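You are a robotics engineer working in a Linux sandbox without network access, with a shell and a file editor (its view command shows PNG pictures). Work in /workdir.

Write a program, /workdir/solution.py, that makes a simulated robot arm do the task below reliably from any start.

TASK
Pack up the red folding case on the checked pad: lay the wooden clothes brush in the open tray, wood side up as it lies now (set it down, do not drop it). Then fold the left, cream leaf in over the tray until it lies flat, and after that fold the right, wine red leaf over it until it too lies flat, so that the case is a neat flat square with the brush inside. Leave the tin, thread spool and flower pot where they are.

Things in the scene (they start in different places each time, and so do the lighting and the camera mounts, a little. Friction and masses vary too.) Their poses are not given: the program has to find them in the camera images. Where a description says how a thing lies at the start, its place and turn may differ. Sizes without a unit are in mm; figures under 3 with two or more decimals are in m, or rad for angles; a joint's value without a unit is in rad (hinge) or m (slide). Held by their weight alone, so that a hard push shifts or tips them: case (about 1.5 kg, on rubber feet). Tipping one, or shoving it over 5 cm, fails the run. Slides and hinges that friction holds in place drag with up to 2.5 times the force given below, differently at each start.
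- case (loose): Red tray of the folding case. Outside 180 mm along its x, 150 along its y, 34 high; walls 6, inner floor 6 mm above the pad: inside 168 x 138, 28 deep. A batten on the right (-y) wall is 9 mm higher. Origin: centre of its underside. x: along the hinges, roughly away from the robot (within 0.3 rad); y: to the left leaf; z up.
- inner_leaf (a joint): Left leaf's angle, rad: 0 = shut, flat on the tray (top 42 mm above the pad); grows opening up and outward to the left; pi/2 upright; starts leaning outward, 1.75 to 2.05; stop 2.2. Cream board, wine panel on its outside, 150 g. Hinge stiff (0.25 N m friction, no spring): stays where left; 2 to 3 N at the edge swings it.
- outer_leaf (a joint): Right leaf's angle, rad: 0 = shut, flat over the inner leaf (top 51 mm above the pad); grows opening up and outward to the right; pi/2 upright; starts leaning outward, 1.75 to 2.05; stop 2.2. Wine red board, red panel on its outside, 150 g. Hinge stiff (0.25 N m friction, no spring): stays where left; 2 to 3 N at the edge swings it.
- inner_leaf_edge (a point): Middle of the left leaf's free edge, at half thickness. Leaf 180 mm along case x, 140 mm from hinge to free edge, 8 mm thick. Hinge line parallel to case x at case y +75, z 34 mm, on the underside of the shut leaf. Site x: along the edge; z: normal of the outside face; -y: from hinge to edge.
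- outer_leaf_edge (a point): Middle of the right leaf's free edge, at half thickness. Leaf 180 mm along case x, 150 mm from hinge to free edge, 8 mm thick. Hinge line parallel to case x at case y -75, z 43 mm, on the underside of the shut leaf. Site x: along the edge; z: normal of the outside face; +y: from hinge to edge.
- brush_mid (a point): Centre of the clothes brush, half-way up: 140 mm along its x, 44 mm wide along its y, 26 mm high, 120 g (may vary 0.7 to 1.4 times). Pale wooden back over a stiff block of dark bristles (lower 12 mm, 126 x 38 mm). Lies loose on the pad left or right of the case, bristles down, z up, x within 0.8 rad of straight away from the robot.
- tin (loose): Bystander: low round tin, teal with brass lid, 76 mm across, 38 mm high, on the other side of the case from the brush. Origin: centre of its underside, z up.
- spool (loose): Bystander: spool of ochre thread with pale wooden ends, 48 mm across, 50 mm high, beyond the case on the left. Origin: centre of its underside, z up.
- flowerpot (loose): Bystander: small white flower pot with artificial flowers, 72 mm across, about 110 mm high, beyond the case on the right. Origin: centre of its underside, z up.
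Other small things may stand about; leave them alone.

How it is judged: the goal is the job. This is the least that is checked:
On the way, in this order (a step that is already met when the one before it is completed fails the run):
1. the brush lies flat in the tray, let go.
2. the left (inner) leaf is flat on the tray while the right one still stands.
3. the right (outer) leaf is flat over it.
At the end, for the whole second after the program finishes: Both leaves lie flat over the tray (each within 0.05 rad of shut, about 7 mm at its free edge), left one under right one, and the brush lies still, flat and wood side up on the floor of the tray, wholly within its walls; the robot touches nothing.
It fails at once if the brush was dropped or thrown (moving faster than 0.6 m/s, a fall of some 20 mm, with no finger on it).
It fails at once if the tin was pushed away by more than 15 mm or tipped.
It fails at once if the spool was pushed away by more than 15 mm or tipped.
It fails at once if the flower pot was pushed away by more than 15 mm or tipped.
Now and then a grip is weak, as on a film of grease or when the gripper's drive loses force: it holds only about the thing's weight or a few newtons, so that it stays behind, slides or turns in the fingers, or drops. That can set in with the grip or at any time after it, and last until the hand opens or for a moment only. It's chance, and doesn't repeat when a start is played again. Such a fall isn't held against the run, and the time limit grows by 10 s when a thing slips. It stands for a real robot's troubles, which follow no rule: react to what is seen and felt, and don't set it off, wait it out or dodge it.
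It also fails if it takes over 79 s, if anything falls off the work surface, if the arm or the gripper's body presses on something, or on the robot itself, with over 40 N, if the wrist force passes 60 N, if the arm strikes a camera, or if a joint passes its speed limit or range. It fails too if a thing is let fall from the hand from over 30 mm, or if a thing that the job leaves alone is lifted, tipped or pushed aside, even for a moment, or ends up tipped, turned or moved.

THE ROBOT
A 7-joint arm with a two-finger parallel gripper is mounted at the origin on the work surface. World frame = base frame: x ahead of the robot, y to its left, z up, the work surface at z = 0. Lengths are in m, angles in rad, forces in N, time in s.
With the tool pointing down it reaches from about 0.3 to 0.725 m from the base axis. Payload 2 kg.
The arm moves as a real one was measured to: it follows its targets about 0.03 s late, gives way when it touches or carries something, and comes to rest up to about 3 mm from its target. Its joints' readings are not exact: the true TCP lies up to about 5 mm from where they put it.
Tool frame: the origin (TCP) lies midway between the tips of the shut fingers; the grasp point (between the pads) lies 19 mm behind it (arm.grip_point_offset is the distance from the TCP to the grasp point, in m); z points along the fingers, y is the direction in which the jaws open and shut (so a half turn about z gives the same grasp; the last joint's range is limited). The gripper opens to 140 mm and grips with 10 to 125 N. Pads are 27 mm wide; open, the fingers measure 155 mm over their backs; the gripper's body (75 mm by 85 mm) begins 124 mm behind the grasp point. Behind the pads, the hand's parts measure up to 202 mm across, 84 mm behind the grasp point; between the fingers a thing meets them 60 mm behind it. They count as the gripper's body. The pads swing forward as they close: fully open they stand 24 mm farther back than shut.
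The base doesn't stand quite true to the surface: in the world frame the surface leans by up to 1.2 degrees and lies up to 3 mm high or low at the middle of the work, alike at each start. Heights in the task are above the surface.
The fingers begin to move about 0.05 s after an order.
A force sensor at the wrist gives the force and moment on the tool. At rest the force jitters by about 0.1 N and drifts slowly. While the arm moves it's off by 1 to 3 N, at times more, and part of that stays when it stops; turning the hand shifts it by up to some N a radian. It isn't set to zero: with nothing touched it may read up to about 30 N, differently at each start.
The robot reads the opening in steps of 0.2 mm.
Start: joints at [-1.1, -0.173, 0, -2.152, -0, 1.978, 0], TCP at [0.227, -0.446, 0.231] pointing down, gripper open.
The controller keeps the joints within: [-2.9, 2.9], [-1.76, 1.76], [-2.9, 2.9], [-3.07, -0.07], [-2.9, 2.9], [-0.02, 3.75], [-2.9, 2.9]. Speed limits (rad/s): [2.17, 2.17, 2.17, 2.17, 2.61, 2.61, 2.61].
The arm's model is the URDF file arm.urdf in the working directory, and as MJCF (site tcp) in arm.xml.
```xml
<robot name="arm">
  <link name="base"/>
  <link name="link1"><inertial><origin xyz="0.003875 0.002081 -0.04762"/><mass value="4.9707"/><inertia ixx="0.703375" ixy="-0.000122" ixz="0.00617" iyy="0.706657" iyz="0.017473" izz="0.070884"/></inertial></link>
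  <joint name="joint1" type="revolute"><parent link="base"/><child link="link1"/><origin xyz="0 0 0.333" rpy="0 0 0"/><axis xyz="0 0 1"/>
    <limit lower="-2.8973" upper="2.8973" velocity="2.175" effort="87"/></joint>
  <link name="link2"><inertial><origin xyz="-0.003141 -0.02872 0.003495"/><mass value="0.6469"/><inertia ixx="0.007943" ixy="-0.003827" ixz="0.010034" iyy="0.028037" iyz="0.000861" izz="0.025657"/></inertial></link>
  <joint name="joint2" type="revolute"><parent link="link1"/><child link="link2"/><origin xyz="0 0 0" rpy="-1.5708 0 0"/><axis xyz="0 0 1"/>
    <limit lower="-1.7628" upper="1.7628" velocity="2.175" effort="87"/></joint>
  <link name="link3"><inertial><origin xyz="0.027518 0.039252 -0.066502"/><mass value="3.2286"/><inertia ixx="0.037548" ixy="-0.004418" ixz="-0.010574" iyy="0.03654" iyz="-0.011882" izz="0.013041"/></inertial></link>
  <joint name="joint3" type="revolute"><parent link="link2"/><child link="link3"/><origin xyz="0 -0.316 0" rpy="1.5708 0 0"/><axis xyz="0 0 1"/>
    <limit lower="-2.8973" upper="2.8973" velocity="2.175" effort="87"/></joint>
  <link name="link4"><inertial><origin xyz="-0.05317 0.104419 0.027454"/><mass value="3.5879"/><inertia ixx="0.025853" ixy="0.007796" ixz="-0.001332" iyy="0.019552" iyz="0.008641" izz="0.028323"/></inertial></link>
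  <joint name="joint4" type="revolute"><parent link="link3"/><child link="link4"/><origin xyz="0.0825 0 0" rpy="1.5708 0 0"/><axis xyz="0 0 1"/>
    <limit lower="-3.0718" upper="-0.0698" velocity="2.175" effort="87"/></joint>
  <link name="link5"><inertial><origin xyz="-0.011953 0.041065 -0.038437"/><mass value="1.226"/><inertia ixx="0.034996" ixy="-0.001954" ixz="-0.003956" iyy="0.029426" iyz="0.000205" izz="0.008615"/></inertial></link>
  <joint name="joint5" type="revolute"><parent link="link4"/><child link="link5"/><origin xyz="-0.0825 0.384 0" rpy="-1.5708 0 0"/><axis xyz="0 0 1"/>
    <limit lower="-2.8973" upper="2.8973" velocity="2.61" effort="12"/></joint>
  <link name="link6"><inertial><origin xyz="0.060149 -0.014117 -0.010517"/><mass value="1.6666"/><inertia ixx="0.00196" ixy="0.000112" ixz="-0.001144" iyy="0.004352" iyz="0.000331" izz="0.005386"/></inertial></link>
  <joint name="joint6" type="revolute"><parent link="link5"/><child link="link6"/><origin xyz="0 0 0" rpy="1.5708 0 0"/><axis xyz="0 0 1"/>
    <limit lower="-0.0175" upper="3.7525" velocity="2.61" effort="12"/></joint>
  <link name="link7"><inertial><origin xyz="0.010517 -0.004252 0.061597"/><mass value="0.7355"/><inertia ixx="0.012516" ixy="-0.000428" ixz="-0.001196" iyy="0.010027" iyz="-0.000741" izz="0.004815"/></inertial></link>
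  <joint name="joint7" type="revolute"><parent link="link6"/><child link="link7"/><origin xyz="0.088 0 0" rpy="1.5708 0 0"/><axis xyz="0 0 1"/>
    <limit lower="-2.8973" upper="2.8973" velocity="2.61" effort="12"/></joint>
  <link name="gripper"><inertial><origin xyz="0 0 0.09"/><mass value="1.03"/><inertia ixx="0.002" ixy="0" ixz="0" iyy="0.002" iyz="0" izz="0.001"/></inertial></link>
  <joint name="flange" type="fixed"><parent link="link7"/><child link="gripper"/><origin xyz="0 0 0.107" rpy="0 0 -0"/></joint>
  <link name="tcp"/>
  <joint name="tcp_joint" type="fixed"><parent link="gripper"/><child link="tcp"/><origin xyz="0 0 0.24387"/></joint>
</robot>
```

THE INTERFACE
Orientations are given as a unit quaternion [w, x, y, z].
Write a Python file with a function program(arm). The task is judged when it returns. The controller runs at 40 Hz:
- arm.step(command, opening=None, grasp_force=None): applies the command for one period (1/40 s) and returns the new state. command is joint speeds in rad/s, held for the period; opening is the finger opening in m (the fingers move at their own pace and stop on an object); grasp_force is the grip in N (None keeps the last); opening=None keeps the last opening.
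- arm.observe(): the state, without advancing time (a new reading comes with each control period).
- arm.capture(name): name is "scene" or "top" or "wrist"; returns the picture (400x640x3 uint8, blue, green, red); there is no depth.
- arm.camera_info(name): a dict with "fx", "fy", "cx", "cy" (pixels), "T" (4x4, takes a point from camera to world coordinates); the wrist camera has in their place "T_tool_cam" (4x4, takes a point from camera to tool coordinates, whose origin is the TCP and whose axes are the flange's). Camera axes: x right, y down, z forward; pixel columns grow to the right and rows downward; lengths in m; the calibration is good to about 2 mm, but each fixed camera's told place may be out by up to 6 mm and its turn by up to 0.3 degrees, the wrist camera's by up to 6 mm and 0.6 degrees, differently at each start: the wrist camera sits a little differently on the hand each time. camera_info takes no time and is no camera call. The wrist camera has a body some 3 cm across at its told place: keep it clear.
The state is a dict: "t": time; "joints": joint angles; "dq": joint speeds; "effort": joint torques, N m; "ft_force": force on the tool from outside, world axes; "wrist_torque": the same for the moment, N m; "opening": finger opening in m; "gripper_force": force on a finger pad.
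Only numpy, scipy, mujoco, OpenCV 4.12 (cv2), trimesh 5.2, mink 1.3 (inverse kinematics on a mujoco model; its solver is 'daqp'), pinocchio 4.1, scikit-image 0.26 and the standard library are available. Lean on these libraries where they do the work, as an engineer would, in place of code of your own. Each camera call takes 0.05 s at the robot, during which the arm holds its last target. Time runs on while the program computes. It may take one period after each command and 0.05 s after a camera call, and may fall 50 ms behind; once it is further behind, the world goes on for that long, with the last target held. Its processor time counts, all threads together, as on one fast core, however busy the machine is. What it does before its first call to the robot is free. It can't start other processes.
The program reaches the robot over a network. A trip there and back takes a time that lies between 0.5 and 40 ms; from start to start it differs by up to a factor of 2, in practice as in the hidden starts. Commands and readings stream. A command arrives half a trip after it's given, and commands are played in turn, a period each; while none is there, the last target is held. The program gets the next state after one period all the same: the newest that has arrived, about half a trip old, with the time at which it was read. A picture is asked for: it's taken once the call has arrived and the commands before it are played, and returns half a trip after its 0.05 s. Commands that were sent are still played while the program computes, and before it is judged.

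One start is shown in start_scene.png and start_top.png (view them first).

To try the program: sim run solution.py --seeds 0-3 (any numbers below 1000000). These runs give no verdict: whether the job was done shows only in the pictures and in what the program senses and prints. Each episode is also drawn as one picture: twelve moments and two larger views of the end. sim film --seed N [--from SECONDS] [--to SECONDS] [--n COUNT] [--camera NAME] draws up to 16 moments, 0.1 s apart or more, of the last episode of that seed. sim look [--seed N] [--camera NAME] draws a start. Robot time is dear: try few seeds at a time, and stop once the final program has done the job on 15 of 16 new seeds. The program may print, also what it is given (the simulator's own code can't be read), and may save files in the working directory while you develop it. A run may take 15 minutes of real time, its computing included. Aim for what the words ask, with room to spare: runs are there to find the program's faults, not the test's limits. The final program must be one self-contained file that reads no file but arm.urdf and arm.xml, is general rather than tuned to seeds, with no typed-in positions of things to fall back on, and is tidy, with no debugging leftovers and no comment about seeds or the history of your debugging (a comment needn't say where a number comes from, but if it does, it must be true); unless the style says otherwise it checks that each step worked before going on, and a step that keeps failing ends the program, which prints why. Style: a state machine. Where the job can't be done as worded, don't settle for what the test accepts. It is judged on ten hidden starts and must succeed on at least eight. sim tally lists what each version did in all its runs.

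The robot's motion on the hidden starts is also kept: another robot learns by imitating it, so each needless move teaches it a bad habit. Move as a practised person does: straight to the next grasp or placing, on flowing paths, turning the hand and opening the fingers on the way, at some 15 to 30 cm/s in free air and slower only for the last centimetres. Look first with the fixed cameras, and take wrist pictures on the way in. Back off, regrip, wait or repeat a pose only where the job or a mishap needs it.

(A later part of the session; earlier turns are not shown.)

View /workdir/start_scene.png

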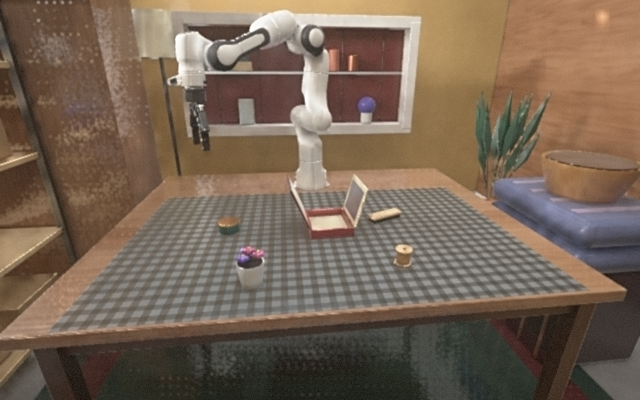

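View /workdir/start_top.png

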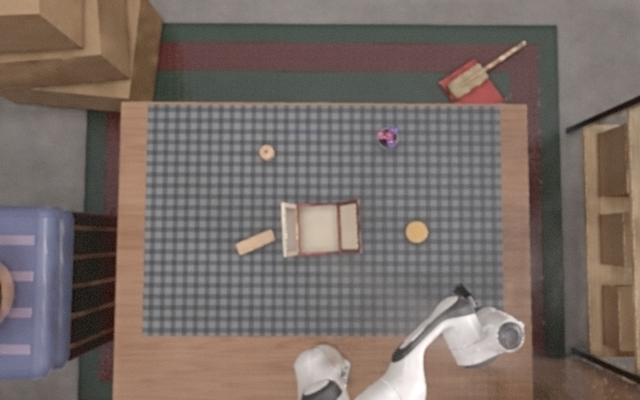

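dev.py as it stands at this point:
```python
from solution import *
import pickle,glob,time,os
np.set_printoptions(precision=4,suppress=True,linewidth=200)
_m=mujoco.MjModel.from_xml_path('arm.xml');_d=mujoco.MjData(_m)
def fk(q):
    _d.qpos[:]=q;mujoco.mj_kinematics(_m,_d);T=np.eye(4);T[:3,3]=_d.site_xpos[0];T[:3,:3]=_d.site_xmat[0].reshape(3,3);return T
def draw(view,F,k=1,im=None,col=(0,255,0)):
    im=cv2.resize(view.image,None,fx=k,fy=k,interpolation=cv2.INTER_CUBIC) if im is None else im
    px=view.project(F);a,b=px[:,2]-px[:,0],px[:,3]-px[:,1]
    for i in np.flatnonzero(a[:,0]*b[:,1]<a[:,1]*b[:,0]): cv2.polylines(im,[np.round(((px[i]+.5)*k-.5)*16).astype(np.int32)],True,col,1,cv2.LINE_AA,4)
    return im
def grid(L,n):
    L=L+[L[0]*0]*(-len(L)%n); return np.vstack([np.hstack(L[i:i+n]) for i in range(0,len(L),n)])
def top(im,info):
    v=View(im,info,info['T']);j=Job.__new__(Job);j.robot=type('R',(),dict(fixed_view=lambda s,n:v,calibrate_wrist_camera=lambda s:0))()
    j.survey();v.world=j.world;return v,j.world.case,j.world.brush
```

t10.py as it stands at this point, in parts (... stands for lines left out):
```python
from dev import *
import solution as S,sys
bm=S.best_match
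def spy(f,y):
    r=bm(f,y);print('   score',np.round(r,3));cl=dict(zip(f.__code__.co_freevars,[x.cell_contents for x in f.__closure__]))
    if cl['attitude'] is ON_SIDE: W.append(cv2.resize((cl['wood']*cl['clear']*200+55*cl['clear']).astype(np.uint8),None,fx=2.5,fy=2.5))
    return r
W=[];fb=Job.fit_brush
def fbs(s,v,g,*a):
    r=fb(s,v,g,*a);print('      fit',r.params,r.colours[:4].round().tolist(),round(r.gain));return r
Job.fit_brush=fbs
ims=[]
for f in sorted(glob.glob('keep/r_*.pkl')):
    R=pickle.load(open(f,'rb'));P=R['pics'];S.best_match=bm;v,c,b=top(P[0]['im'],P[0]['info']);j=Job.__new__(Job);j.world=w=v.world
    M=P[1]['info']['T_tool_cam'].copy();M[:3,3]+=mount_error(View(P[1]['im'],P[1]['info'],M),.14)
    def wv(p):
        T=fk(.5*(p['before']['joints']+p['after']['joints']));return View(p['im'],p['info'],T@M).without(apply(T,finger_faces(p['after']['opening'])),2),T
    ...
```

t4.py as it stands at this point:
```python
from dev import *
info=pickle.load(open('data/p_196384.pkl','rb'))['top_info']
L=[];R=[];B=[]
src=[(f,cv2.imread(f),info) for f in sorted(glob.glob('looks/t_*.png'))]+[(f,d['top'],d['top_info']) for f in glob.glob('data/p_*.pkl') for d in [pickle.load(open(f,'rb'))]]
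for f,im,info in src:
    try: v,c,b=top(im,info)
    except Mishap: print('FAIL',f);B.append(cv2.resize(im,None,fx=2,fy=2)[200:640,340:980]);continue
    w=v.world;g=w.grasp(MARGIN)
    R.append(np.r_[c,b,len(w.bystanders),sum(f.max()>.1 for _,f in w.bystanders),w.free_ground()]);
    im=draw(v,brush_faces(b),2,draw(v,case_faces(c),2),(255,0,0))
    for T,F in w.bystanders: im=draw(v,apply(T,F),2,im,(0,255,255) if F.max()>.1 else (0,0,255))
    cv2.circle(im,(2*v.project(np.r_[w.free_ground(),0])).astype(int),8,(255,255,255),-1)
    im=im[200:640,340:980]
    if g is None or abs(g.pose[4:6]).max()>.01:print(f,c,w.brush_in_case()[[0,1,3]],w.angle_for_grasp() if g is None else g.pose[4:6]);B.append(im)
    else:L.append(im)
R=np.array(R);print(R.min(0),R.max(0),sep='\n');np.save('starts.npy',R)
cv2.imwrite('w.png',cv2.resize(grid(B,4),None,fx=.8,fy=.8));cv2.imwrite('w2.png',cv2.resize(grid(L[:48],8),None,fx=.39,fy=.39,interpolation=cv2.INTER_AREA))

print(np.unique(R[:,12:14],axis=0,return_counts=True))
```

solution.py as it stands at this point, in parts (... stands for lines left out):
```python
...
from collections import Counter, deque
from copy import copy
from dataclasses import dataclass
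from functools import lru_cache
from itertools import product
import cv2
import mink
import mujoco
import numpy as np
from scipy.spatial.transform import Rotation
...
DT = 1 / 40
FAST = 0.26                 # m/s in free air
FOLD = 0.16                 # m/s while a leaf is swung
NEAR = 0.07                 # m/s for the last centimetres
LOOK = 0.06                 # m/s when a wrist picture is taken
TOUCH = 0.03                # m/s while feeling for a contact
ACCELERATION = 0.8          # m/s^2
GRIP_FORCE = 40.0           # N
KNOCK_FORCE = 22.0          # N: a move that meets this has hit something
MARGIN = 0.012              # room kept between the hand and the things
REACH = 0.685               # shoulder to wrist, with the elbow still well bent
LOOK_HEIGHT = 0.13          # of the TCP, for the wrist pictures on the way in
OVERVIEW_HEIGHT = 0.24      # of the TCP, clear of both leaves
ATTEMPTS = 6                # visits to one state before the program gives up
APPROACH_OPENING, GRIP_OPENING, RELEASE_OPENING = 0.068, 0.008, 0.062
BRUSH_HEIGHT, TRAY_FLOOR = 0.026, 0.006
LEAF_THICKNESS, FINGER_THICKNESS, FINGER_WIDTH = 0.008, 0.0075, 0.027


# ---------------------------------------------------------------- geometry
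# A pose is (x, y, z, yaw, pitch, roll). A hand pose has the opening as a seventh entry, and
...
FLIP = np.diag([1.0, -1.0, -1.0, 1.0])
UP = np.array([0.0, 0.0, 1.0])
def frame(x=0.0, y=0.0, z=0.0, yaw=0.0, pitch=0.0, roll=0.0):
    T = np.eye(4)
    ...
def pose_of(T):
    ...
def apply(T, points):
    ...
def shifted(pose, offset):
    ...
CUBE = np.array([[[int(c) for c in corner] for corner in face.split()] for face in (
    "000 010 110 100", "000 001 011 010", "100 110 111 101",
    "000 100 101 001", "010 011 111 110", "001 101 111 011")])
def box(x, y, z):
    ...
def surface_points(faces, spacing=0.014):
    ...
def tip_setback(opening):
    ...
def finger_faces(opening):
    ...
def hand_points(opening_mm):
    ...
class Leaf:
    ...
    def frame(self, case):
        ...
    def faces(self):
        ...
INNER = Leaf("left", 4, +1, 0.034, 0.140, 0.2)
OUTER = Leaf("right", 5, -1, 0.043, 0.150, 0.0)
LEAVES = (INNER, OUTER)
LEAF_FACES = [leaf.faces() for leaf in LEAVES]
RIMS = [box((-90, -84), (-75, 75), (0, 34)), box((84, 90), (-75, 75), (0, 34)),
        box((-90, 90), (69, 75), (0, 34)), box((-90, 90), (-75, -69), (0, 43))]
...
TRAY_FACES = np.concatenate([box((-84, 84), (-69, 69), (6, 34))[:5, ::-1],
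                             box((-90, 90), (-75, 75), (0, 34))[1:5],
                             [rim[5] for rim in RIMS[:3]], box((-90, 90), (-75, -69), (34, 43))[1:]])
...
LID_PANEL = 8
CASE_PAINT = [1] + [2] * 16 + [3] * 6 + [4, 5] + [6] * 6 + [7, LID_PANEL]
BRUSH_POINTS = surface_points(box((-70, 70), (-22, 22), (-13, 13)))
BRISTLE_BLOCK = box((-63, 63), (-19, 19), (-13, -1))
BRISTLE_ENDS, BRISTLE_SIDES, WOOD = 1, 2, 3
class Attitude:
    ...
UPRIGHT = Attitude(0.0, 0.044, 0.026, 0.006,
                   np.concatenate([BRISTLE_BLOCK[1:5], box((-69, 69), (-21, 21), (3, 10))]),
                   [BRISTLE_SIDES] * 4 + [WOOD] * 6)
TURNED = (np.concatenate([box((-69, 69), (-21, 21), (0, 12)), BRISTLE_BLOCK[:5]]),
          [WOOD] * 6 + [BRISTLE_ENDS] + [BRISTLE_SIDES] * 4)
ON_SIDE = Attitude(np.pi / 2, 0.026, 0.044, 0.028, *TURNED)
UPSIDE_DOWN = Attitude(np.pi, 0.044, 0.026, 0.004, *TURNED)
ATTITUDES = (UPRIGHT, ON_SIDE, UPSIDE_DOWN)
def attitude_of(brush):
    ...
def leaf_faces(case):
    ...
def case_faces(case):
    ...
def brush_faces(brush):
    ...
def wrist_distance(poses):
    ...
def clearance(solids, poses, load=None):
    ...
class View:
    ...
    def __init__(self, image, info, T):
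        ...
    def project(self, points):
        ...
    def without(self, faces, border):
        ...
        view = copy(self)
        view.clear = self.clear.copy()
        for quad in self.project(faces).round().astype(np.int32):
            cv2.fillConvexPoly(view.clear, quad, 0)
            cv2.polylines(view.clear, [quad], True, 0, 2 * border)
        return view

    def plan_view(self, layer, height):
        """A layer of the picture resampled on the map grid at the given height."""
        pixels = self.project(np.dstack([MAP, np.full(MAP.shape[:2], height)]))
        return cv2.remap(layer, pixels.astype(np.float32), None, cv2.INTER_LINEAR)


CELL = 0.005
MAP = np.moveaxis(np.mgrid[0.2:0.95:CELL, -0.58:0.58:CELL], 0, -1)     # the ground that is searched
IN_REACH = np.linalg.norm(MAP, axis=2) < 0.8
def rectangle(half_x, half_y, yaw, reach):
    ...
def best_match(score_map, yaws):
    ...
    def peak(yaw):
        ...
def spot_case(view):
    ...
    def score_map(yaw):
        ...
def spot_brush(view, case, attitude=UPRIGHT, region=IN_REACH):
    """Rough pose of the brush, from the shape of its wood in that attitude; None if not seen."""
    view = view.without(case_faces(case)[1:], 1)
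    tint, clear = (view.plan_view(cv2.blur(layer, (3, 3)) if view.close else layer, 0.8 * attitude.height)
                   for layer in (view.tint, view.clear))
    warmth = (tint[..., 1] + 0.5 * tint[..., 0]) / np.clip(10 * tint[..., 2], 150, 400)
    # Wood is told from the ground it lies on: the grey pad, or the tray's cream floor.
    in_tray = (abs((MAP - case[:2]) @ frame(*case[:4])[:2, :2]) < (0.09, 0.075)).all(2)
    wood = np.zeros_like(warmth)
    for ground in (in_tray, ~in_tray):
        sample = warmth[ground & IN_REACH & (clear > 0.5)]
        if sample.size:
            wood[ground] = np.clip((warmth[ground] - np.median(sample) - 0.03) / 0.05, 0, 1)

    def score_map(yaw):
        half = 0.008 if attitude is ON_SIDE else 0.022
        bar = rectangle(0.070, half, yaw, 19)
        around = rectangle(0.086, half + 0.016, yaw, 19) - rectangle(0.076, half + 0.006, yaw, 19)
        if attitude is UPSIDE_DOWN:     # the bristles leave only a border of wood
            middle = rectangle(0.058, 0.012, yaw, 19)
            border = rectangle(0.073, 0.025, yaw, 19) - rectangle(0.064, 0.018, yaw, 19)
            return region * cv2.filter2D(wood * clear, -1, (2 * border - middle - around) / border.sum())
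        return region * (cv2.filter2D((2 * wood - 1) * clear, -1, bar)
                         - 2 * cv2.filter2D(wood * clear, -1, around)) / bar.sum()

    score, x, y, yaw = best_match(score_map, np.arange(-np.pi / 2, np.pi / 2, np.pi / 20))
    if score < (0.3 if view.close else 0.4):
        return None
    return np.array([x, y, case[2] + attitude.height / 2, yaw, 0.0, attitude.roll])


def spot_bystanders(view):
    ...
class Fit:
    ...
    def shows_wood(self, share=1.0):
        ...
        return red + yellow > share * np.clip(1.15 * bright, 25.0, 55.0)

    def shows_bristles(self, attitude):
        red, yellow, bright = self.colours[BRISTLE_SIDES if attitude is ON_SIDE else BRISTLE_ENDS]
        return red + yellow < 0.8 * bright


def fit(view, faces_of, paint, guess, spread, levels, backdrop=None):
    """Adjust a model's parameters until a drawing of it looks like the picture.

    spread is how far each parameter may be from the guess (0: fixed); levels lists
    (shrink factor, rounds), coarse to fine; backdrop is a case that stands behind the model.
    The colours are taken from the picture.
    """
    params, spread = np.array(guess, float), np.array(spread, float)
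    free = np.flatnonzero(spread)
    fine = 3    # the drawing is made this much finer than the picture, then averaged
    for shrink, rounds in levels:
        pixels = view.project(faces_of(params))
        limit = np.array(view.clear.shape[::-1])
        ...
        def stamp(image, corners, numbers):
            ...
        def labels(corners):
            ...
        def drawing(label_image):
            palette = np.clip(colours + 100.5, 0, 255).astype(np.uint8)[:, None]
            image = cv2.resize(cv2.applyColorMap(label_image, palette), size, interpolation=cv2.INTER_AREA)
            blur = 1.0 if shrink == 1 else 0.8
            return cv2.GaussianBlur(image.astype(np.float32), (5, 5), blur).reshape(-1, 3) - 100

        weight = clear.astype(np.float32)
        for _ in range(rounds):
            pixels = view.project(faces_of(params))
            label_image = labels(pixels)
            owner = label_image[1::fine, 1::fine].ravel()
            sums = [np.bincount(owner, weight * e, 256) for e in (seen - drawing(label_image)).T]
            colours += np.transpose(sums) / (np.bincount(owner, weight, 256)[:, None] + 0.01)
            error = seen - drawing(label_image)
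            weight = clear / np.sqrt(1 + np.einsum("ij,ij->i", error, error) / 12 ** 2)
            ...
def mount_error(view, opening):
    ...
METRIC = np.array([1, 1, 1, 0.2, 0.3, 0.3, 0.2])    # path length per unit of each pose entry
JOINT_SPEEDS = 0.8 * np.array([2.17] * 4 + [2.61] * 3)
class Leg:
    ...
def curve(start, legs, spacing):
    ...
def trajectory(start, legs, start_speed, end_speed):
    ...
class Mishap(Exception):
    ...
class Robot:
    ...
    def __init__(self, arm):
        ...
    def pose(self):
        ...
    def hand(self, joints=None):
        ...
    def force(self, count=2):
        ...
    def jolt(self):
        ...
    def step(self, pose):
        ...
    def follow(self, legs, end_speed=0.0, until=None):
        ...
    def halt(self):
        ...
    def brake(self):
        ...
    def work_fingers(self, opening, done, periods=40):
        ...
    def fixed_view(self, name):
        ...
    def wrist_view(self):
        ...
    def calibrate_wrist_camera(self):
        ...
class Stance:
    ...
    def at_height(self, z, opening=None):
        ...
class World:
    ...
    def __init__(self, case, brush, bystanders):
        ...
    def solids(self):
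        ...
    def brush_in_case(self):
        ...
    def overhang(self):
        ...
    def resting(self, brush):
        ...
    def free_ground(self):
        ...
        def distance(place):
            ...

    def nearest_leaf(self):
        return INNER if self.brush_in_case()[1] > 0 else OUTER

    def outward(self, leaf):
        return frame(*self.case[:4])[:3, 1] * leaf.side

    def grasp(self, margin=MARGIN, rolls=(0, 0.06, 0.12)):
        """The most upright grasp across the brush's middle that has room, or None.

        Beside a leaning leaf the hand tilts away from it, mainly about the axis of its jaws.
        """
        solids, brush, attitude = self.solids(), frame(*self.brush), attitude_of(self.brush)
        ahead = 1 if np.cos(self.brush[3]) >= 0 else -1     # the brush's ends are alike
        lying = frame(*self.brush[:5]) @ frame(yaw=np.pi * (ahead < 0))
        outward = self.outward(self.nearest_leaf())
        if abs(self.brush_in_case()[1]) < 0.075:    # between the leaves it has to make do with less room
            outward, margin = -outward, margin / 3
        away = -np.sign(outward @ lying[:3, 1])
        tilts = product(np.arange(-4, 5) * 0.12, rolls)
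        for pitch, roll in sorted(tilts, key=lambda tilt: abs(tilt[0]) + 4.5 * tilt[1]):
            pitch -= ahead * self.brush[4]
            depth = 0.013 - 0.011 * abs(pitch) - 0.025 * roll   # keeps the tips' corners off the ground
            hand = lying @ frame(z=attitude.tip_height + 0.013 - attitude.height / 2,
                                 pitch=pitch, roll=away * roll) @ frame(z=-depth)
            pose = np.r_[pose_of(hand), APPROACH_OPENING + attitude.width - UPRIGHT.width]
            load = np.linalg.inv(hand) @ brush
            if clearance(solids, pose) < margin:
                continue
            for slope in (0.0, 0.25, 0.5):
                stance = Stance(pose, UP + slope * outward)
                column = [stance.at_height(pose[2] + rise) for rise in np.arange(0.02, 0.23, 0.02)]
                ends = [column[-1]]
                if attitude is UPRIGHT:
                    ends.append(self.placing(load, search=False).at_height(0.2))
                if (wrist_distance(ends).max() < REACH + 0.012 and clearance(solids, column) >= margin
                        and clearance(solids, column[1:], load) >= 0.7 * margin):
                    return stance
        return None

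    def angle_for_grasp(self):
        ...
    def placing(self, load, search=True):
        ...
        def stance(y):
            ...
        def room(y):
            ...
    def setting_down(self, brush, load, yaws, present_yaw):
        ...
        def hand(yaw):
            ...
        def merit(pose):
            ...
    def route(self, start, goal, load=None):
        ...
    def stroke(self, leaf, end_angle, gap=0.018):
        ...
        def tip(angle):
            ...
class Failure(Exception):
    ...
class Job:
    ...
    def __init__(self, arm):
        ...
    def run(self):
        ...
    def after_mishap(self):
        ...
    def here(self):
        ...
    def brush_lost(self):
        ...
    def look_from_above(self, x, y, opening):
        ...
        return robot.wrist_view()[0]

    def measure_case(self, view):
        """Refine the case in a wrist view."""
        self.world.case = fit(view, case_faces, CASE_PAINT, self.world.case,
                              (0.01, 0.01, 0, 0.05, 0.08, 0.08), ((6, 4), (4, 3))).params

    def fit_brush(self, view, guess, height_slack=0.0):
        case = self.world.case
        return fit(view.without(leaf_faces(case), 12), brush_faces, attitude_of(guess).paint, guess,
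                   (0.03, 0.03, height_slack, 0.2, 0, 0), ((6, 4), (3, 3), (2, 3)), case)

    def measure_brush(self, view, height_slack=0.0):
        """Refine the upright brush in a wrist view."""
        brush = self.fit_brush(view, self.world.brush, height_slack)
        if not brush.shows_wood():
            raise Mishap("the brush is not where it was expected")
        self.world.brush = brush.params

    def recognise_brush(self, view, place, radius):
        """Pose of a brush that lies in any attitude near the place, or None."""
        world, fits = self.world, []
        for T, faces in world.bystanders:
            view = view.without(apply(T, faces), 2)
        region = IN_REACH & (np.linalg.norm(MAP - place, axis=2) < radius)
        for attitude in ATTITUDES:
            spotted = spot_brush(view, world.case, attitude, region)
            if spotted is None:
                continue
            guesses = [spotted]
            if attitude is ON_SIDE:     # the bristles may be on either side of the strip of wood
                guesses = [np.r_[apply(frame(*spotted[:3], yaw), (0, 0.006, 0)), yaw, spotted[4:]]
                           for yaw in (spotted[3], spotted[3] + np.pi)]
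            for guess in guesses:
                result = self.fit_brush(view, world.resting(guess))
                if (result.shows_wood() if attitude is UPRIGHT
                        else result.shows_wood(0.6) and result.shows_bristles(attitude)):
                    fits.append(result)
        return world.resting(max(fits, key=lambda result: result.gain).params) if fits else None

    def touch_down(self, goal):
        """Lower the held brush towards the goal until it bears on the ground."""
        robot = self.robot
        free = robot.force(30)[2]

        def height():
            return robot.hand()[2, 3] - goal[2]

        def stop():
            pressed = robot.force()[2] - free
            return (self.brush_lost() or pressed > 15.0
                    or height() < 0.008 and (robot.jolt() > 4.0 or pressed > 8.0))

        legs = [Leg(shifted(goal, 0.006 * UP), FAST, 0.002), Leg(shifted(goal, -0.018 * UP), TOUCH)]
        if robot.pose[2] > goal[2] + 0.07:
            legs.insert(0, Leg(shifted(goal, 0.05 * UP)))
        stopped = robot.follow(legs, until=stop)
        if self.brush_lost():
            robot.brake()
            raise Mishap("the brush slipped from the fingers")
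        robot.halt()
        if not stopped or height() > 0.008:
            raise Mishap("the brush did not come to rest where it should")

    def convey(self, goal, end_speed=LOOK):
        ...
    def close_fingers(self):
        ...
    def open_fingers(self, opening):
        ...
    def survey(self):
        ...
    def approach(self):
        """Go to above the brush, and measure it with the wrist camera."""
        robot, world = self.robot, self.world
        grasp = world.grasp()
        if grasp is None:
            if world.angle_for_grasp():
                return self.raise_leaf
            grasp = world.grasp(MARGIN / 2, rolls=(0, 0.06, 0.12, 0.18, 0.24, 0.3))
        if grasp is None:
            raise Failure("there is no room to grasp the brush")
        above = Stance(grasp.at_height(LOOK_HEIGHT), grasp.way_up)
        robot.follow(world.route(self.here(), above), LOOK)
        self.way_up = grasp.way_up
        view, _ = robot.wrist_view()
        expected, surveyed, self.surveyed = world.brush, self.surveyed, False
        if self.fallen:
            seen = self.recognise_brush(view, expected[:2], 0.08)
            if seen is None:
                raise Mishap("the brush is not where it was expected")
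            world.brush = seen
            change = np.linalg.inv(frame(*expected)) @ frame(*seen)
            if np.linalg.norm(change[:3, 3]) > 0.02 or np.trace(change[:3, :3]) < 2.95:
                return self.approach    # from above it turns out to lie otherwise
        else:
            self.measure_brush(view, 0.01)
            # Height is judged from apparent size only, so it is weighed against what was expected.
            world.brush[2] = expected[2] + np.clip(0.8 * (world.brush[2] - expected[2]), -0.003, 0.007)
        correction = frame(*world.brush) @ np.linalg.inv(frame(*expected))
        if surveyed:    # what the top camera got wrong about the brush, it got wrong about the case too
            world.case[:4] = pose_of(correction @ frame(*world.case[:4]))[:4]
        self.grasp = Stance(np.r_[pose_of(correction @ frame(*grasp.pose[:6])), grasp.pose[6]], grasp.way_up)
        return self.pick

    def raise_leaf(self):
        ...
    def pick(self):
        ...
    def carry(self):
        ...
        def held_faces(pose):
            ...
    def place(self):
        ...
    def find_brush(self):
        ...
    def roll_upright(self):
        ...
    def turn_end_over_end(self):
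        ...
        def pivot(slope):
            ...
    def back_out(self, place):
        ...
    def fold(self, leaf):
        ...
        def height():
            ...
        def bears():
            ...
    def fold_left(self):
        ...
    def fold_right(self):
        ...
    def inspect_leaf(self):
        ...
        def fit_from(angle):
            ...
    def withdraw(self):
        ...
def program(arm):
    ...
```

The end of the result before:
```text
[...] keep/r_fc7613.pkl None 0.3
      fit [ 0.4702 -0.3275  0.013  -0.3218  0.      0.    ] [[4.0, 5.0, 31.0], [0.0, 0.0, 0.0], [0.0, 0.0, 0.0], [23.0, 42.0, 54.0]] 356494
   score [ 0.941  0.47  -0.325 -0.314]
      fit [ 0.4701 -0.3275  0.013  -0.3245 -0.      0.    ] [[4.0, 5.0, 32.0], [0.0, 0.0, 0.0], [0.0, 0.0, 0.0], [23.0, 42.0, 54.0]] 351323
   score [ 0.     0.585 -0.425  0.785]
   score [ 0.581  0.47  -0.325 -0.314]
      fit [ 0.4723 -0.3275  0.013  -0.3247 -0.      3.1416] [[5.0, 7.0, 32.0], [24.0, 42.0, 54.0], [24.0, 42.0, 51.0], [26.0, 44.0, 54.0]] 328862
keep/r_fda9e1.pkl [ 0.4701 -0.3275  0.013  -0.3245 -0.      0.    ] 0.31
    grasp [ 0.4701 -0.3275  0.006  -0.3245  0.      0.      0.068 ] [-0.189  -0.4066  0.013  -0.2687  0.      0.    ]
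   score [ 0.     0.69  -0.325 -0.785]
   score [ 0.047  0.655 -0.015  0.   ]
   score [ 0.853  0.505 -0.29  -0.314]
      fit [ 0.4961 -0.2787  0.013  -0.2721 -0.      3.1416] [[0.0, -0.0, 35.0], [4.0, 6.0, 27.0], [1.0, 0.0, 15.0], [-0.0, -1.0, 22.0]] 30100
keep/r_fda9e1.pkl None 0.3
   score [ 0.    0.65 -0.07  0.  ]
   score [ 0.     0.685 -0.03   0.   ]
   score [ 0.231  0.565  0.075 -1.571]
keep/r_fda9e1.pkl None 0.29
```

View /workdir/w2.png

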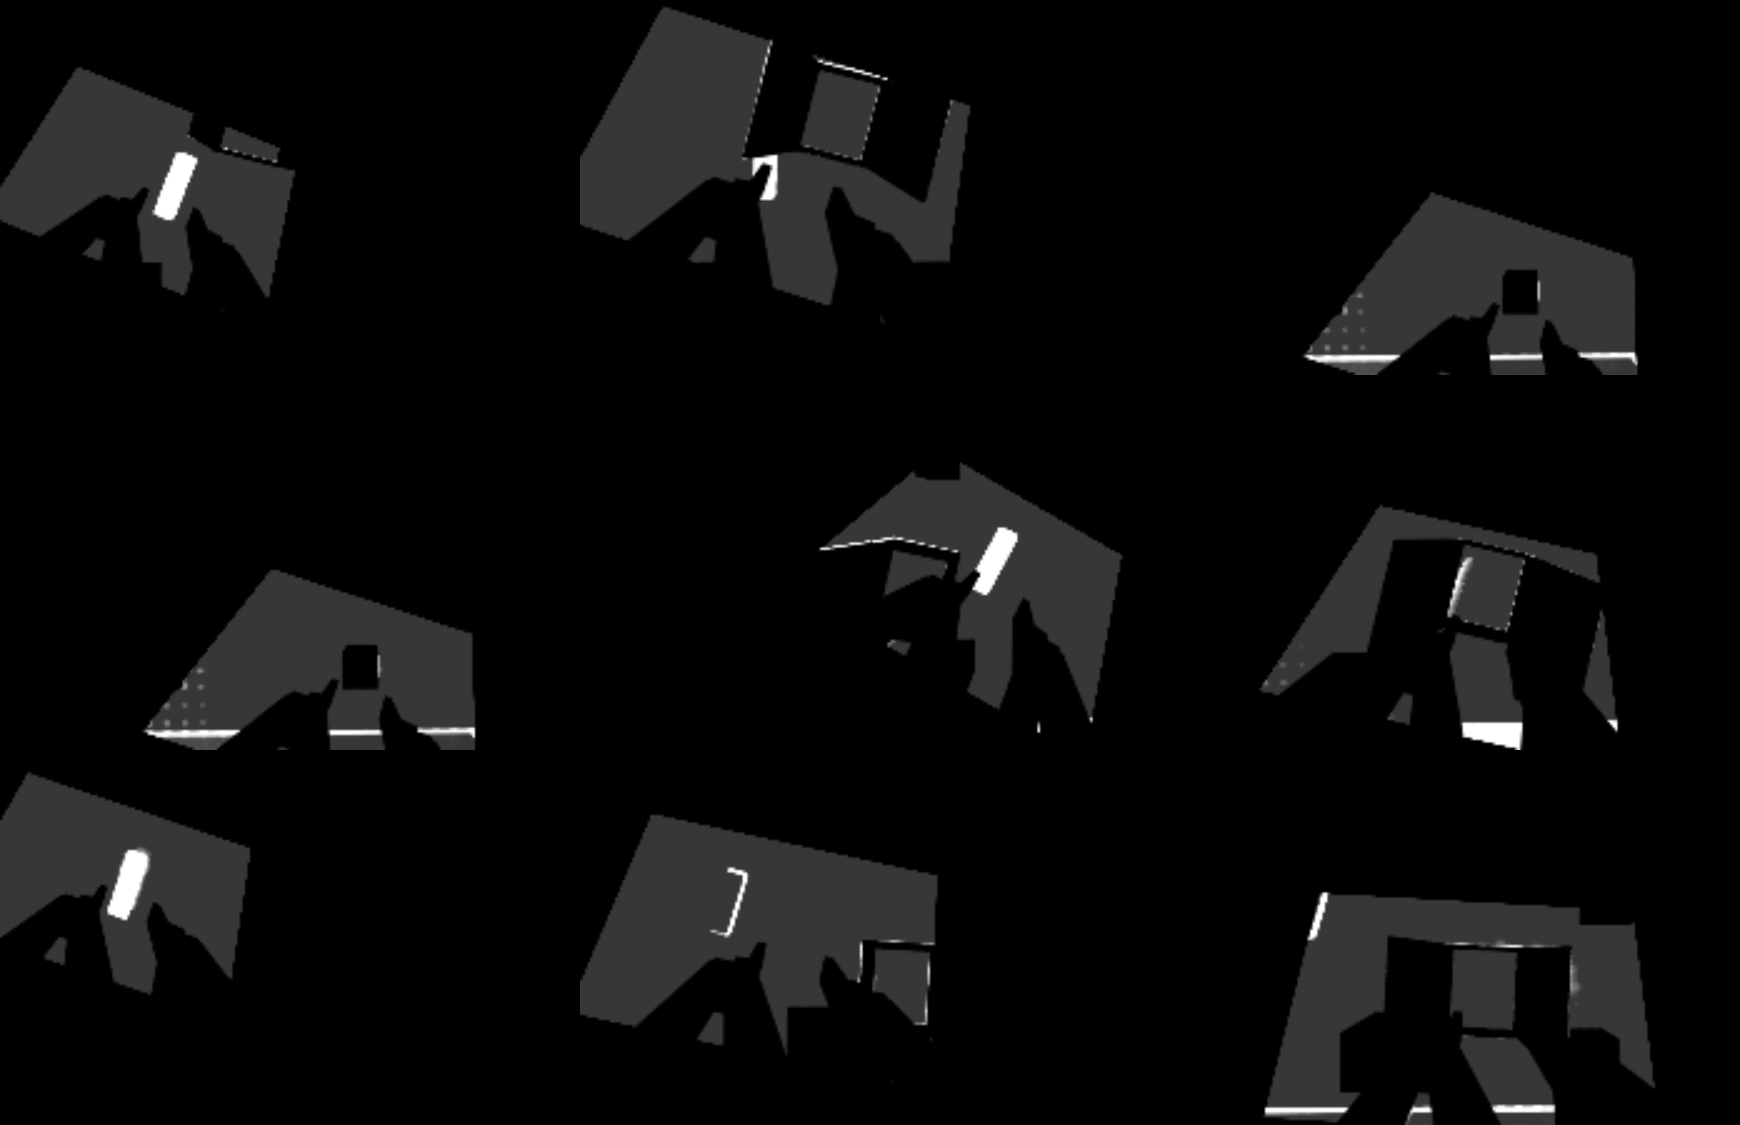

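```bash
cd /workdir; python - <<'E'
s=open('solution.py').read()
def rep(a,b):
    global s
    assert s.count(a)==1,(s.count(a),a); s=s.replace(a,b)
def between(a,b,new):
    global s
    i=s.index(a);j=s.index(b,i) if b else len(s);s=s[:i]+new+s[j:]
between("        half = 0.008 if attitude","    score, x, y, yaw = best_match(score_map, np.arange(-np.pi",'''        half = 0.007 if attitude is ON_SIDE else 0.022
        bar = rectangle(0.070, half, yaw, 19)
        around = rectangle(0.086, half + 0.016, yaw, 19) - rectangle(0.076, half + 0.006, yaw, 19)
        if attitude is UPRIGHT:
            return region * (cv2.filter2D((2 * wood - 1) * clear, -1, bar)
                             - 2 * cv2.filter2D(wood * clear, -1, around)) / bar.sum()
        if attitude is UPSIDE_DOWN:     # the bristles leave only a border of wood
            bar = 2 * (rectangle(0.073, 0.025, yaw, 19) - rectangle(0.064, 0.018, yaw, 19))
            around += rectangle(0.058, 0.012, yaw, 19)
        return region * cv2.filter2D(wood * clear, -1, (bar - around) / np.count_nonzero(bar > 0.5))

''')
rep("levels, backdrop=None):","levels, backdrop=None, known=None):")
rep("    The colours are taken from the picture.\n","    The colours are taken from the picture, but for those that known gives by paint number.\n")
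rep('''            error = seen - drawing(label_image)
''','''            for number, colour in (known or {}).items():
                colours[number] = colour
            error = seen - drawing(label_image)
''')
rep('''    def plan_view(self''','''    def share_in_sight(self, points):
        pixels = self.project(points)[None].astype(np.float32)
        return cv2.remap(self.clear, pixels, None, cv2.INTER_NEAREST).mean()

    def plan_view(self''')
between("    def fit_brush(self","    def touch_down",'''    def fit_brush(self, view, guess, height_slack=0.0):
        case = self.world.case
        return fit(view.without(leaf_faces(case), 12), brush_faces, UPRIGHT.paint, guess,
                   (0.03, 0.03, height_slack, 0.2, 0, 0), ((6, 4), (3, 3), (2, 3)), case)

    def fit_turned_brush(self, view, guess):
        """So little wood shows that its colour is assumed for the search, and checked afterwards."""
        paint, case = attitude_of(guess).paint, self.world.case
        known = {WOOD: (22, 36, 36), BRISTLE_SIDES: (2, 3, 16)}
        found = fit(view, brush_faces, paint, guess, (0.01, 0.01, 0, 0.1, 0, 0), ((3, 4), (2, 4)), case, known)
        return fit(view, brush_faces, paint, found.params, (1e-4, 1e-4, 0, 0, 0, 0), ((2, 3),), case)

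    def measure_brush(self, view, height_slack=0.0):
        """Refine the upright brush in a wrist view."""
        brush = self.fit_brush(view, self.world.brush, height_slack)
        if not brush.shows_wood():
            raise Mishap("the brush is not where it was expected")
        self.world.brush = brush.params

    def recognise_brush(self, view, place, radius):
        """Pose of a brush that lies in any attitude near the place, mostly in sight; or None."""
        world, fits = self.world, []
        for faces in [leaf_faces(world.case)] + [apply(*solid) for solid in world.bystanders]:
            view = view.without(faces, 3)
        region = IN_REACH & (np.linalg.norm(MAP - place, axis=2) < radius)
        for attitude in ATTITUDES:
            spotted = spot_brush(view, world.case, attitude, region)
            if spotted is None:
                continue
            if attitude is UPRIGHT:
                result = self.fit_brush(view, world.resting(spotted))
                fits += [result] * bool(result.shows_wood())
                continue
            guesses = [spotted]
            if attitude is ON_SIDE:     # the bristles may be on either side of the strip of wood
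                guesses = [np.r_[apply(frame(*spotted[:3], yaw), (0, 0.006, 0)), yaw, spotted[4:]]
                           for yaw in (spotted[3], spotted[3] + np.pi)]
            results = [self.fit_turned_brush(view, world.resting(guess)) for guess in guesses]
            fits += [result for result in results if result.shows_wood(0.6) and result.shows_bristles(attitude)]
        if not fits:
            return None
        brush = max(fits, key=lambda result: result.gain).params
        return world.resting(brush) if view.share_in_sight(apply(frame(*brush), BRUSH_POINTS)) > 0.55 else None

''')
open('solution.py','w').write(s)
s=open('t10.py').read()
s=s.replace("fb=Job.fit_brush","fb=Job.fit_turned_brush").replace("Job.fit_brush=fbs","Job.fit_turned_brush=fbs");open('t10.py','w').write(s)
E
OMP_NUM_THREADS=1 python t10.py
```

View /workdir/w.png

```text
   score [ 0.899  0.57  -0.23  -0.314]
   score [ 0.22   0.575 -0.22  -0.314]
   score [ 0.233  0.57  -0.23  -0.314]
keep/r_06fe86.pkl [ 0.573  -0.2329  0.013  -0.3728 -0.      0.    ] 0.24
    grasp [ 0.573  -0.2329  0.006  -0.3728  0.      0.      0.068 ] [ 0.1833 -0.1342  0.013  -0.1217  0.      0.    ]
   score [ 0.324  0.53  -0.215  0.   ]
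   score [ 0.494  0.53  -0.195 -0.157]
      fit [ 0.5245 -0.1907  0.022  -0.0493 -0.      1.5708] [[0.0, 1.0, 35.0], [-0.0, -2.0, 15.0], [1.0, 3.0, 19.0], [23.0, 43.0, 54.0]] 37310
      fit [ 0.5254 -0.2076  0.022   3.1113 -0.      1.5708] [[1.0, 2.0, 29.0], [0.0, 0.0, 0.0], [28.0, 50.0, 60.0], [23.0, 43.0, 54.0]] 35290
   score [ 0.412  0.59  -0.225 -0.157]
      fit [ 0.5898 -0.228   0.013  -0.2963 -0.      3.1416] [[1.0, 4.0, 29.0], [19.0, 35.0, 51.0], [28.0, 53.0, 61.0], [20.0, 36.0, 46.0]] 15175
keep/r_06fe86.pkl None 0.28
   score [ 0.     0.63   0.29  -1.414]
   score [ 0.045  0.74   0.18  -0.157]
   score [ 0.029  0.785  0.105 -1.571]
keep/r_06fe86.pkl None 0.23
   score [0.    0.675 0.35  1.1  ]
   score [0.039 0.74  0.17  0.157]
   score [ 0.033  0.79   0.11  -1.414]
keep/r_06fe86.pkl None 0.22
   score [ 0.92   0.575  0.24  -0.471]
   score [ 0.265  0.575  0.255 -0.471]
   score [ 0.275  0.575  0.24  -0.471]
keep/r_fc7613.pkl [ 0.5741  0.2406  0.013  -0.4894 -0.      0.    ] 0.25
    grasp [ 0.5763  0.2395  0.0089 -0.4894 -0.24    0.      0.068 ] [-0.0999  0.1545  0.013  -0.2705  0.      0.    ]
   score [ 0.05   0.63  -0.01  -0.314]
   score [ 0.475  0.615  0.015 -0.314]
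      fit [ 0.6311  0.0191  0.028  -0.36   -0.      1.5708] [[0.0, -0.0, 40.0], [0.0, 0.0, 0.0], [5.0, 7.0, 19.0], [25.0, 37.0, 34.0]] 71033
      fit [ 0.6193  0.0092  0.028   2.7631 -0.      1.5708] [[6.0, -1.0, 47.0], [0.0, 0.0, 0.0], [18.0, 20.0, 23.0], [24.0, 36.0, 33.0]] 60360
   score [ 0.337  0.645  0.025 -0.314]
      fit [ 0.6321  0.0126  0.0345 -0.3155 -0.245   3.1416] [[-0.0, -0.0, 40.0], [17.0, 24.0, 27.0], [-5.0, 1.0, 30.0], [12.0, 19.0, 29.0]] 34671
keep/r_fc7613.pkl [ 0.6311  0.0191  0.028  -0.36   -0.      1.5708] 0.28
    grasp None [ 0.0104 -0.0488  0.028  -0.1236  0.      1.5708]
   score [ 0.941  0.47  -0.325 -0.314]
   score [ 0.228  0.465 -0.34  -0.314]
   score [ 0.435  0.47  -0.325 -0.314]
      fit [ 0.4713 -0.3278  0.013  -0.325  -0.      3.1416] [[5.0, 8.0, 32.0], [23.0, 42.0, 54.0], [24.0, 43.0, 52.0], [24.0, 41.0, 51.0]] 321989
keep/r_fda9e1.pkl [ 0.4701 -0.3275  0.013  -0.3245 -0.      0.    ] 0.27
    grasp [ 0.4701 -0.3275  0.006  -0.3245  0.      0.      0.068 ] [-0.189  -0.4066  0.013  -0.2687  0.      0.    ]
   score [0.    0.38  0.005 1.414]
   score [ 0.527  0.51  -0.27  -0.314]
      fit [ 0.5065 -0.2637  0.022  -0.2938 -0.      1.5708] [[-0.0, -1.0, 35.0], [-2.0, -3.0, 37.0], [1.0, 1.0, 21.0], [8.0, 10.0, 26.0]] 31777
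      fit [ 0.5034 -0.2745  0.022   2.815  -0.      1.5708] [[0.0, -0.0, 35.0], [0.0, 0.0, 0.0], [3.0, 3.0, 32.0], [6.0, 7.0, 23.0]] 25859
   score [ 0.64   0.505 -0.29  -0.314]
      fit [ 0.5026 -0.2929  0.013  -0.2887 -0.      3.1416] [[-1.0, -1.0, 32.0], [1.0, 2.0, 32.0], [8.0, 10.0, 17.0], [15.0, 23.0, 26.0]] 37428
keep/r_fda9e1.pkl [ 0.5026 -0.2929  0.013  -0.2887 -0.      3.1416] 0.27
    grasp [ 0.5026 -0.2929  0.004  -0.2887  0.      0.      0.068 ] [-0.1584 -0.3703  0.013  -0.2329 -0.      3.1416]
   score [ 0.     0.66  -0.095 -0.314]
   score [ 0.187  0.585  0.07  -1.571]
   score [ 0.176  0.565  0.075 -1.571]
keep/r_fda9e1.pkl None 0.24
```

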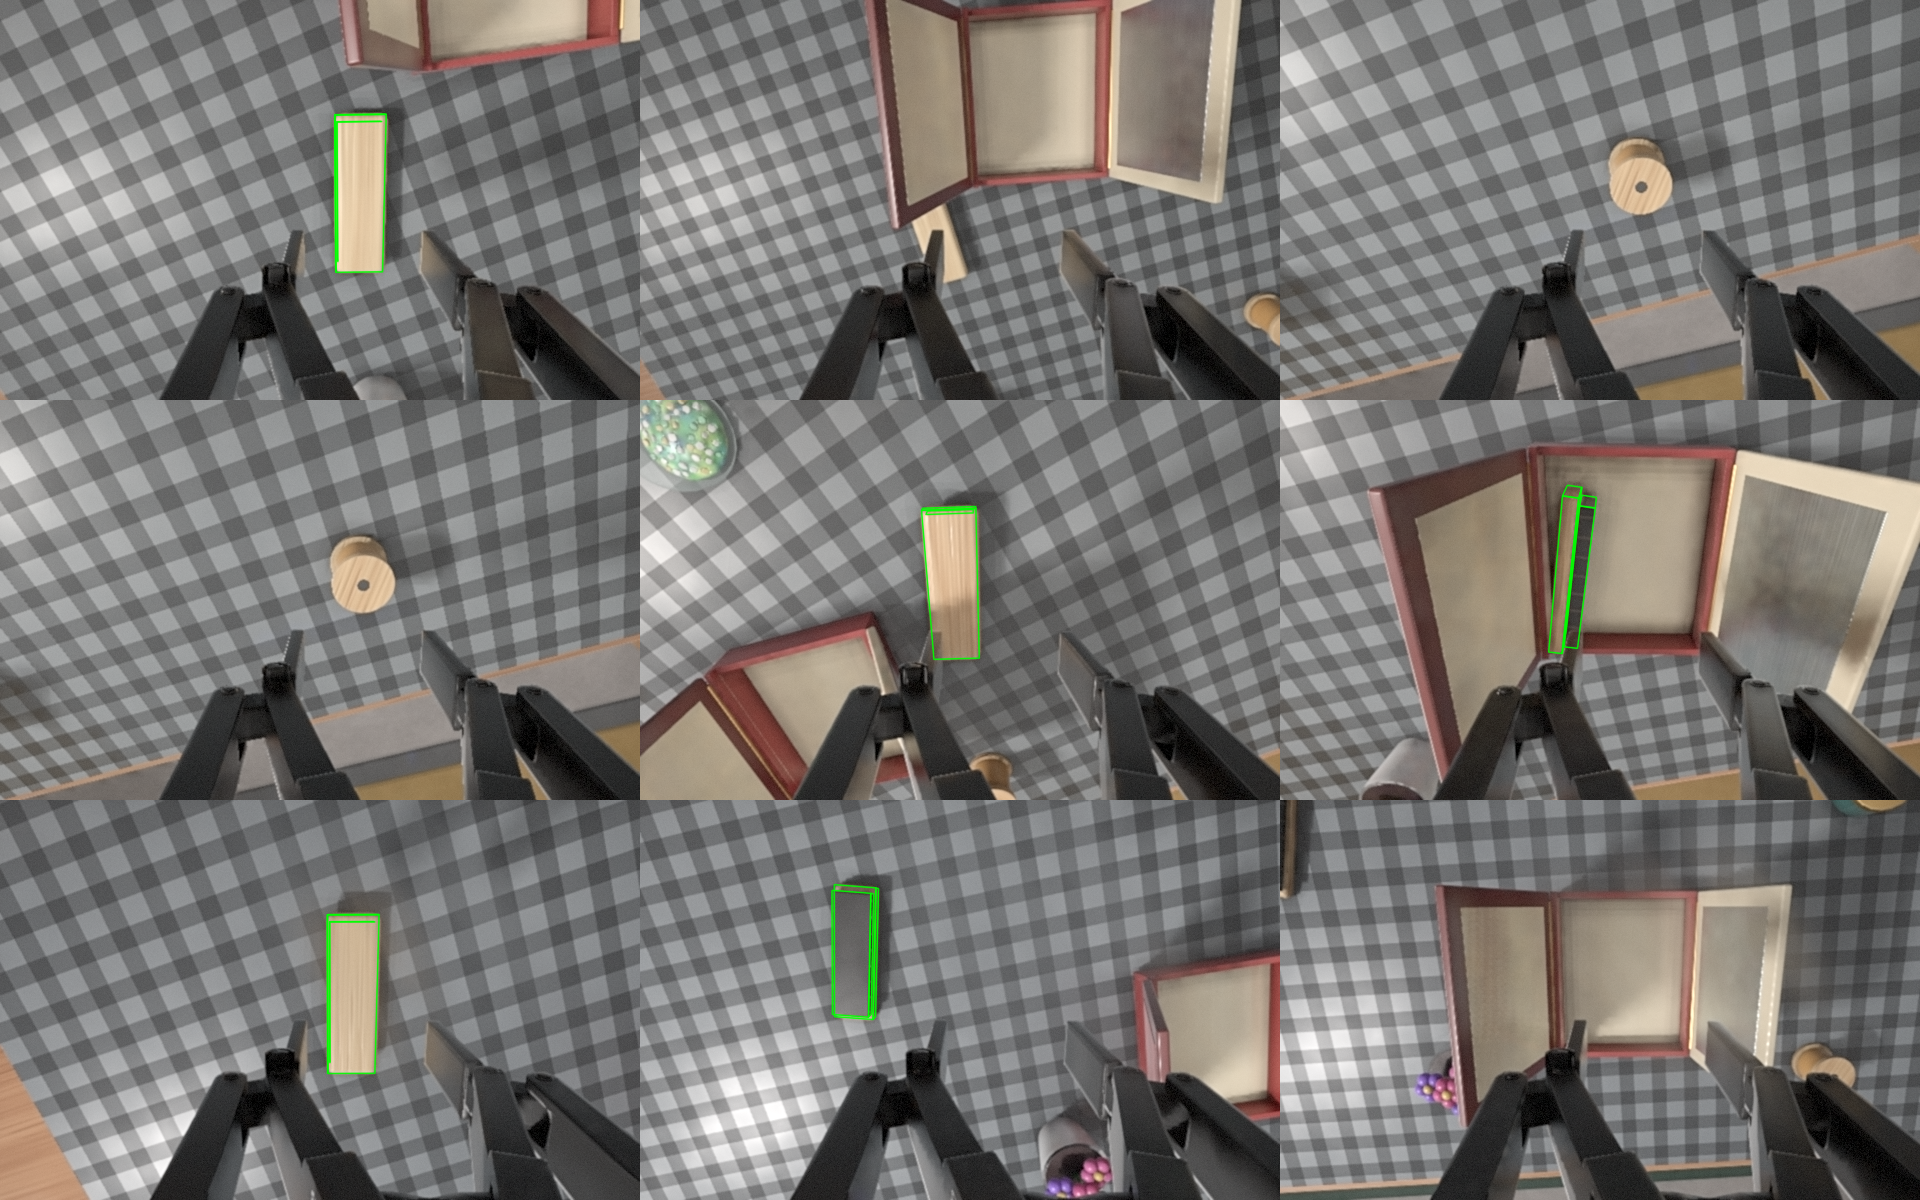

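```bash
cd /workdir; python - <<'E'
s=open('solution.py').read()
def rep(a,b):
    global s
    assert s.count(a)==1,(s.count(a),a); s=s.replace(a,b)
rep("def grasp(self, margin=MARGIN, rolls=(0, 0.06, 0.12)):","def grasp(self, margin=MARGIN, rolls=(0, 0.06, 0.12), play=0.024):")
rep("mainly about the axis of its jaws.\n","mainly about the axis of its jaws.\n        play is how much wider than the brush the fingers open.\n")
rep("APPROACH_OPENING + attitude.width - UPRIGHT.width]","attitude.width + play]")
rep("APPROACH_OPENING, GRIP_OPENING, RELEASE_OPENING = 0.068, 0.008, 0.062","GRIP_OPENING, RELEASE_OPENING = 0.008, 0.062")
rep("world.grasp(MARGIN / 2, rolls=(0, 0.06, 0.12, 0.18, 0.24, 0.3))","world.grasp(MARGIN / 2, rolls=np.arange(6) * 0.06, play=0.014)")
open('solution.py','w').write(s)
E
cat > t11.py <<'E'
from dev import *
R=np.load('starts.npy');rng=np.random.default_rng(1)
class Arm:
    def __init__(s): s.q=np.array([-1.1,-.173,0,-2.152,0,1.978,0]);s.t=0;s.o=.14;s.log=[];s.w=.044
    def observe(s): return dict(t=s.t,joints=s.q.copy(),ft_force=np.zeros(3),opening=max(s.o,s.w),gripper_force=40)
    def camera_info(s,n): return dict(T_tool_cam=np.eye(4))
    def step(s,c,o,f): s.q=s.q+c*DT;s.t+=DT;s.o=o;s.log.append((c,s.q.copy(),max(o,s.w),np.mean(s.rb.recent,0)));return s.observe()
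Job.touch_down=lambda s,g:s.robot.follow([Leg(g)])
for i,r in enumerate(R[:24]):
    att=(ON_SIDE,UPSIDE_DOWN)[i%2];arm=Arm();arm.w=att.width;j=Job(arm);arm.rb=rb=j.robot
    w=j.world=World(r[:6].copy(),r[6:12].copy(),[]);b=r[6:12].copy();b[5]=att.roll
    if i%4>1:b[:2]=r[:2];b[3]=r[3]
    if att is ON_SIDE and rng.random()<.5:b[3]+=np.pi
    w.brush=w.resting(b);j.grasp=g=w.grasp()
    rb.follow(w.route(j.here(),Stance(g.at_height(.13),g.way_up)));j.way_up=g.way_up;n=j.pick();k=len(arm.log);t=arm.t;n()
    L=arm.log[k:];c=np.array([l[0] for l in L]);q=np.array([l[1] for l in L]);T=[fk(x) for x in q[::3]]
    err=max(np.linalg.norm(fk(l[1])[:3,3]-l[3][:3]) for l in L)
    low=min(apply(t_,hand_points(round(l[2]*100)*10))[hand_points(round(l[2]*100)*10)[:,2]<-.06,2].min() for t_,l in zip(T,L[::3]))
    P=np.array([np.r_[l[3][:6],l[2]] for l in L[40::3]])
    print(i,n.__name__[:4],'t%.1f'%(arm.t-t),'v%.2f'%abs(c).max(),'q4 %.2f q5 %.2f q6 %.2f..%.2f q7 %.2f'%(q[:,3].min(),abs(q[:,4]).max(),q[:,5].min(),q[:,5].max(),abs(q[:,6]).max()),'err %.4f low %.3f clr %.3f'%(err,low,clearance(w.solids(),P)),w.free_ground())
E
OMP_NUM_THREADS=1 python t11.py
```

```text
0 roll t5.2 v1.27 q4 -2.22 q5 0.56 q6 1.28..2.39 q7 1.29 err 0.0000 low 0.022 clr 0.030 [0.455 0.25 ]
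1 turn t17.1 v1.53 q4 -2.33 q5 0.82 q6 1.38..2.54 q7 2.58 err 0.0000 low 0.025 clr 0.030 [0.405 0.325]
2 roll t6.2 v1.12 q4 -2.54 q5 0.59 q6 1.34..2.52 q7 1.04 err 0.0000 low 0.022 clr 0.030 [0.4  0.33]
3 turn t18.2 v1.53 q4 -2.33 q5 0.82 q6 1.38..2.54 q7 2.58 err 0.0000 low 0.024 clr 0.014 [ 0.36  -0.375]
4 roll t5.4 v1.15 q4 -2.22 q5 0.58 q6 1.33..2.32 q7 1.28 err 0.0000 low 0.022 clr 0.030 [ 0.43 -0.29]
5 turn t16.9 v1.53 q4 -2.33 q5 0.82 q6 1.38..2.54 q7 2.58 err 0.0000 low 0.025 clr 0.030 [0.365 0.37 ]
6 roll t6.1 v1.29 q4 -2.22 q5 0.56 q6 1.26..2.39 q7 1.05 err 0.0000 low 0.022 clr 0.030 [0.375 0.36 ]
7 turn t18.2 v1.53 q4 -2.35 q5 0.82 q6 1.39..2.54 q7 2.58 err 0.0000 low 0.024 clr 0.020 [ 0.385 -0.345]
8 roll t5.2 v1.04 q4 -2.22 q5 0.62 q6 1.40..2.40 q7 1.03 err 0.0000 low 0.022 clr 0.030 [ 0.375 -0.36 ]
9 turn t17.6 v1.53 q4 -2.33 q5 0.82 q6 1.38..2.54 q7 2.58 err 0.0000 low 0.024 clr 0.030 [0.37  0.365]
10 roll t6.4 v1.31 q4 -2.22 q5 0.53 q6 1.19..2.42 q7 1.06 err 0.0000 low 0.022 clr 0.029 [0.45 0.26]
11 turn t18.1 v1.53 q4 -2.34 q5 0.82 q6 1.39..2.54 q7 2.58 err 0.0000 low 0.025 clr 0.016 [ 0.38 -0.35]
12 roll t5.3 v1.83 q4 -2.26 q5 0.89 q6 1.74..2.42 q7 1.02 err 0.0000 low 0.022 clr 0.000 [ 0.43 -0.29]
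13 turn t15.7 v1.24 q4 -2.33 q5 0.82 q6 1.66..2.54 q7 2.59 err 0.0000 low 0.025 clr 0.030 [0.45 0.26]
14 roll t6.1 v1.13 q4 -2.23 q5 0.89 q6 1.70..2.39 q7 1.02 err 0.0000 low 0.022 clr 0.000 [0.475 0.21 ]
15 turn t18.2 v1.53 q4 -2.33 q5 0.82 q6 1.38..2.54 q7 2.58 err 0.0000 low 0.024 clr 0.023 [ 0.4  -0.33]
16 roll t5.2 v1.03 q4 -2.22 q5 0.61 q6 1.38..2.33 q7 1.04 err 0.0000 low 0.022 clr 0.030 [0.415 0.31 ]
17 turn t17.2 v1.53 q4 -2.34 q5 0.82 q6 1.38..2.54 q7 2.58 err 0.0000 low 0.025 clr 0.030 [0.48  0.195]
18 roll t6.4 v1.23 q4 -2.22 q5 0.58 q6 1.29..2.40 q7 1.05 err 0.0000 low 0.022 clr 0.030 [ 0.42  -0.305]
19 turn t18.3 v1.53 q4 -2.33 q5 0.82 q6 1.38..2.54 q7 2.58 err 0.0000 low 0.024 clr 0.021 [0.37  0.365]
20 roll t5.4 v1.76 q4 -2.32 q5 0.63 q6 1.34..2.46 q7 1.04 err 0.0000 low 0.022 clr 0.017 [ 0.43 -0.29]
21 turn t16.7 v1.54 q4 -2.45 q5 0.81 q6 1.43..2.58 q7 2.61 err 0.0000 low 0.024 clr 0.030 [0.385 0.315]
22 roll t6.1 v1.29 q4 -2.22 q5 0.56 q6 1.27..2.20 q7 1.05 err 0.0000 low 0.022 clr 0.030 [0.46 0.24]
23 turn t18.3 v1.53 q4 -2.33 q5 0.82 q6 1.38..2.54 q7 2.58 err 0.0000 low 0.024 clr 0.028 [ 0.45 -0.26]
```

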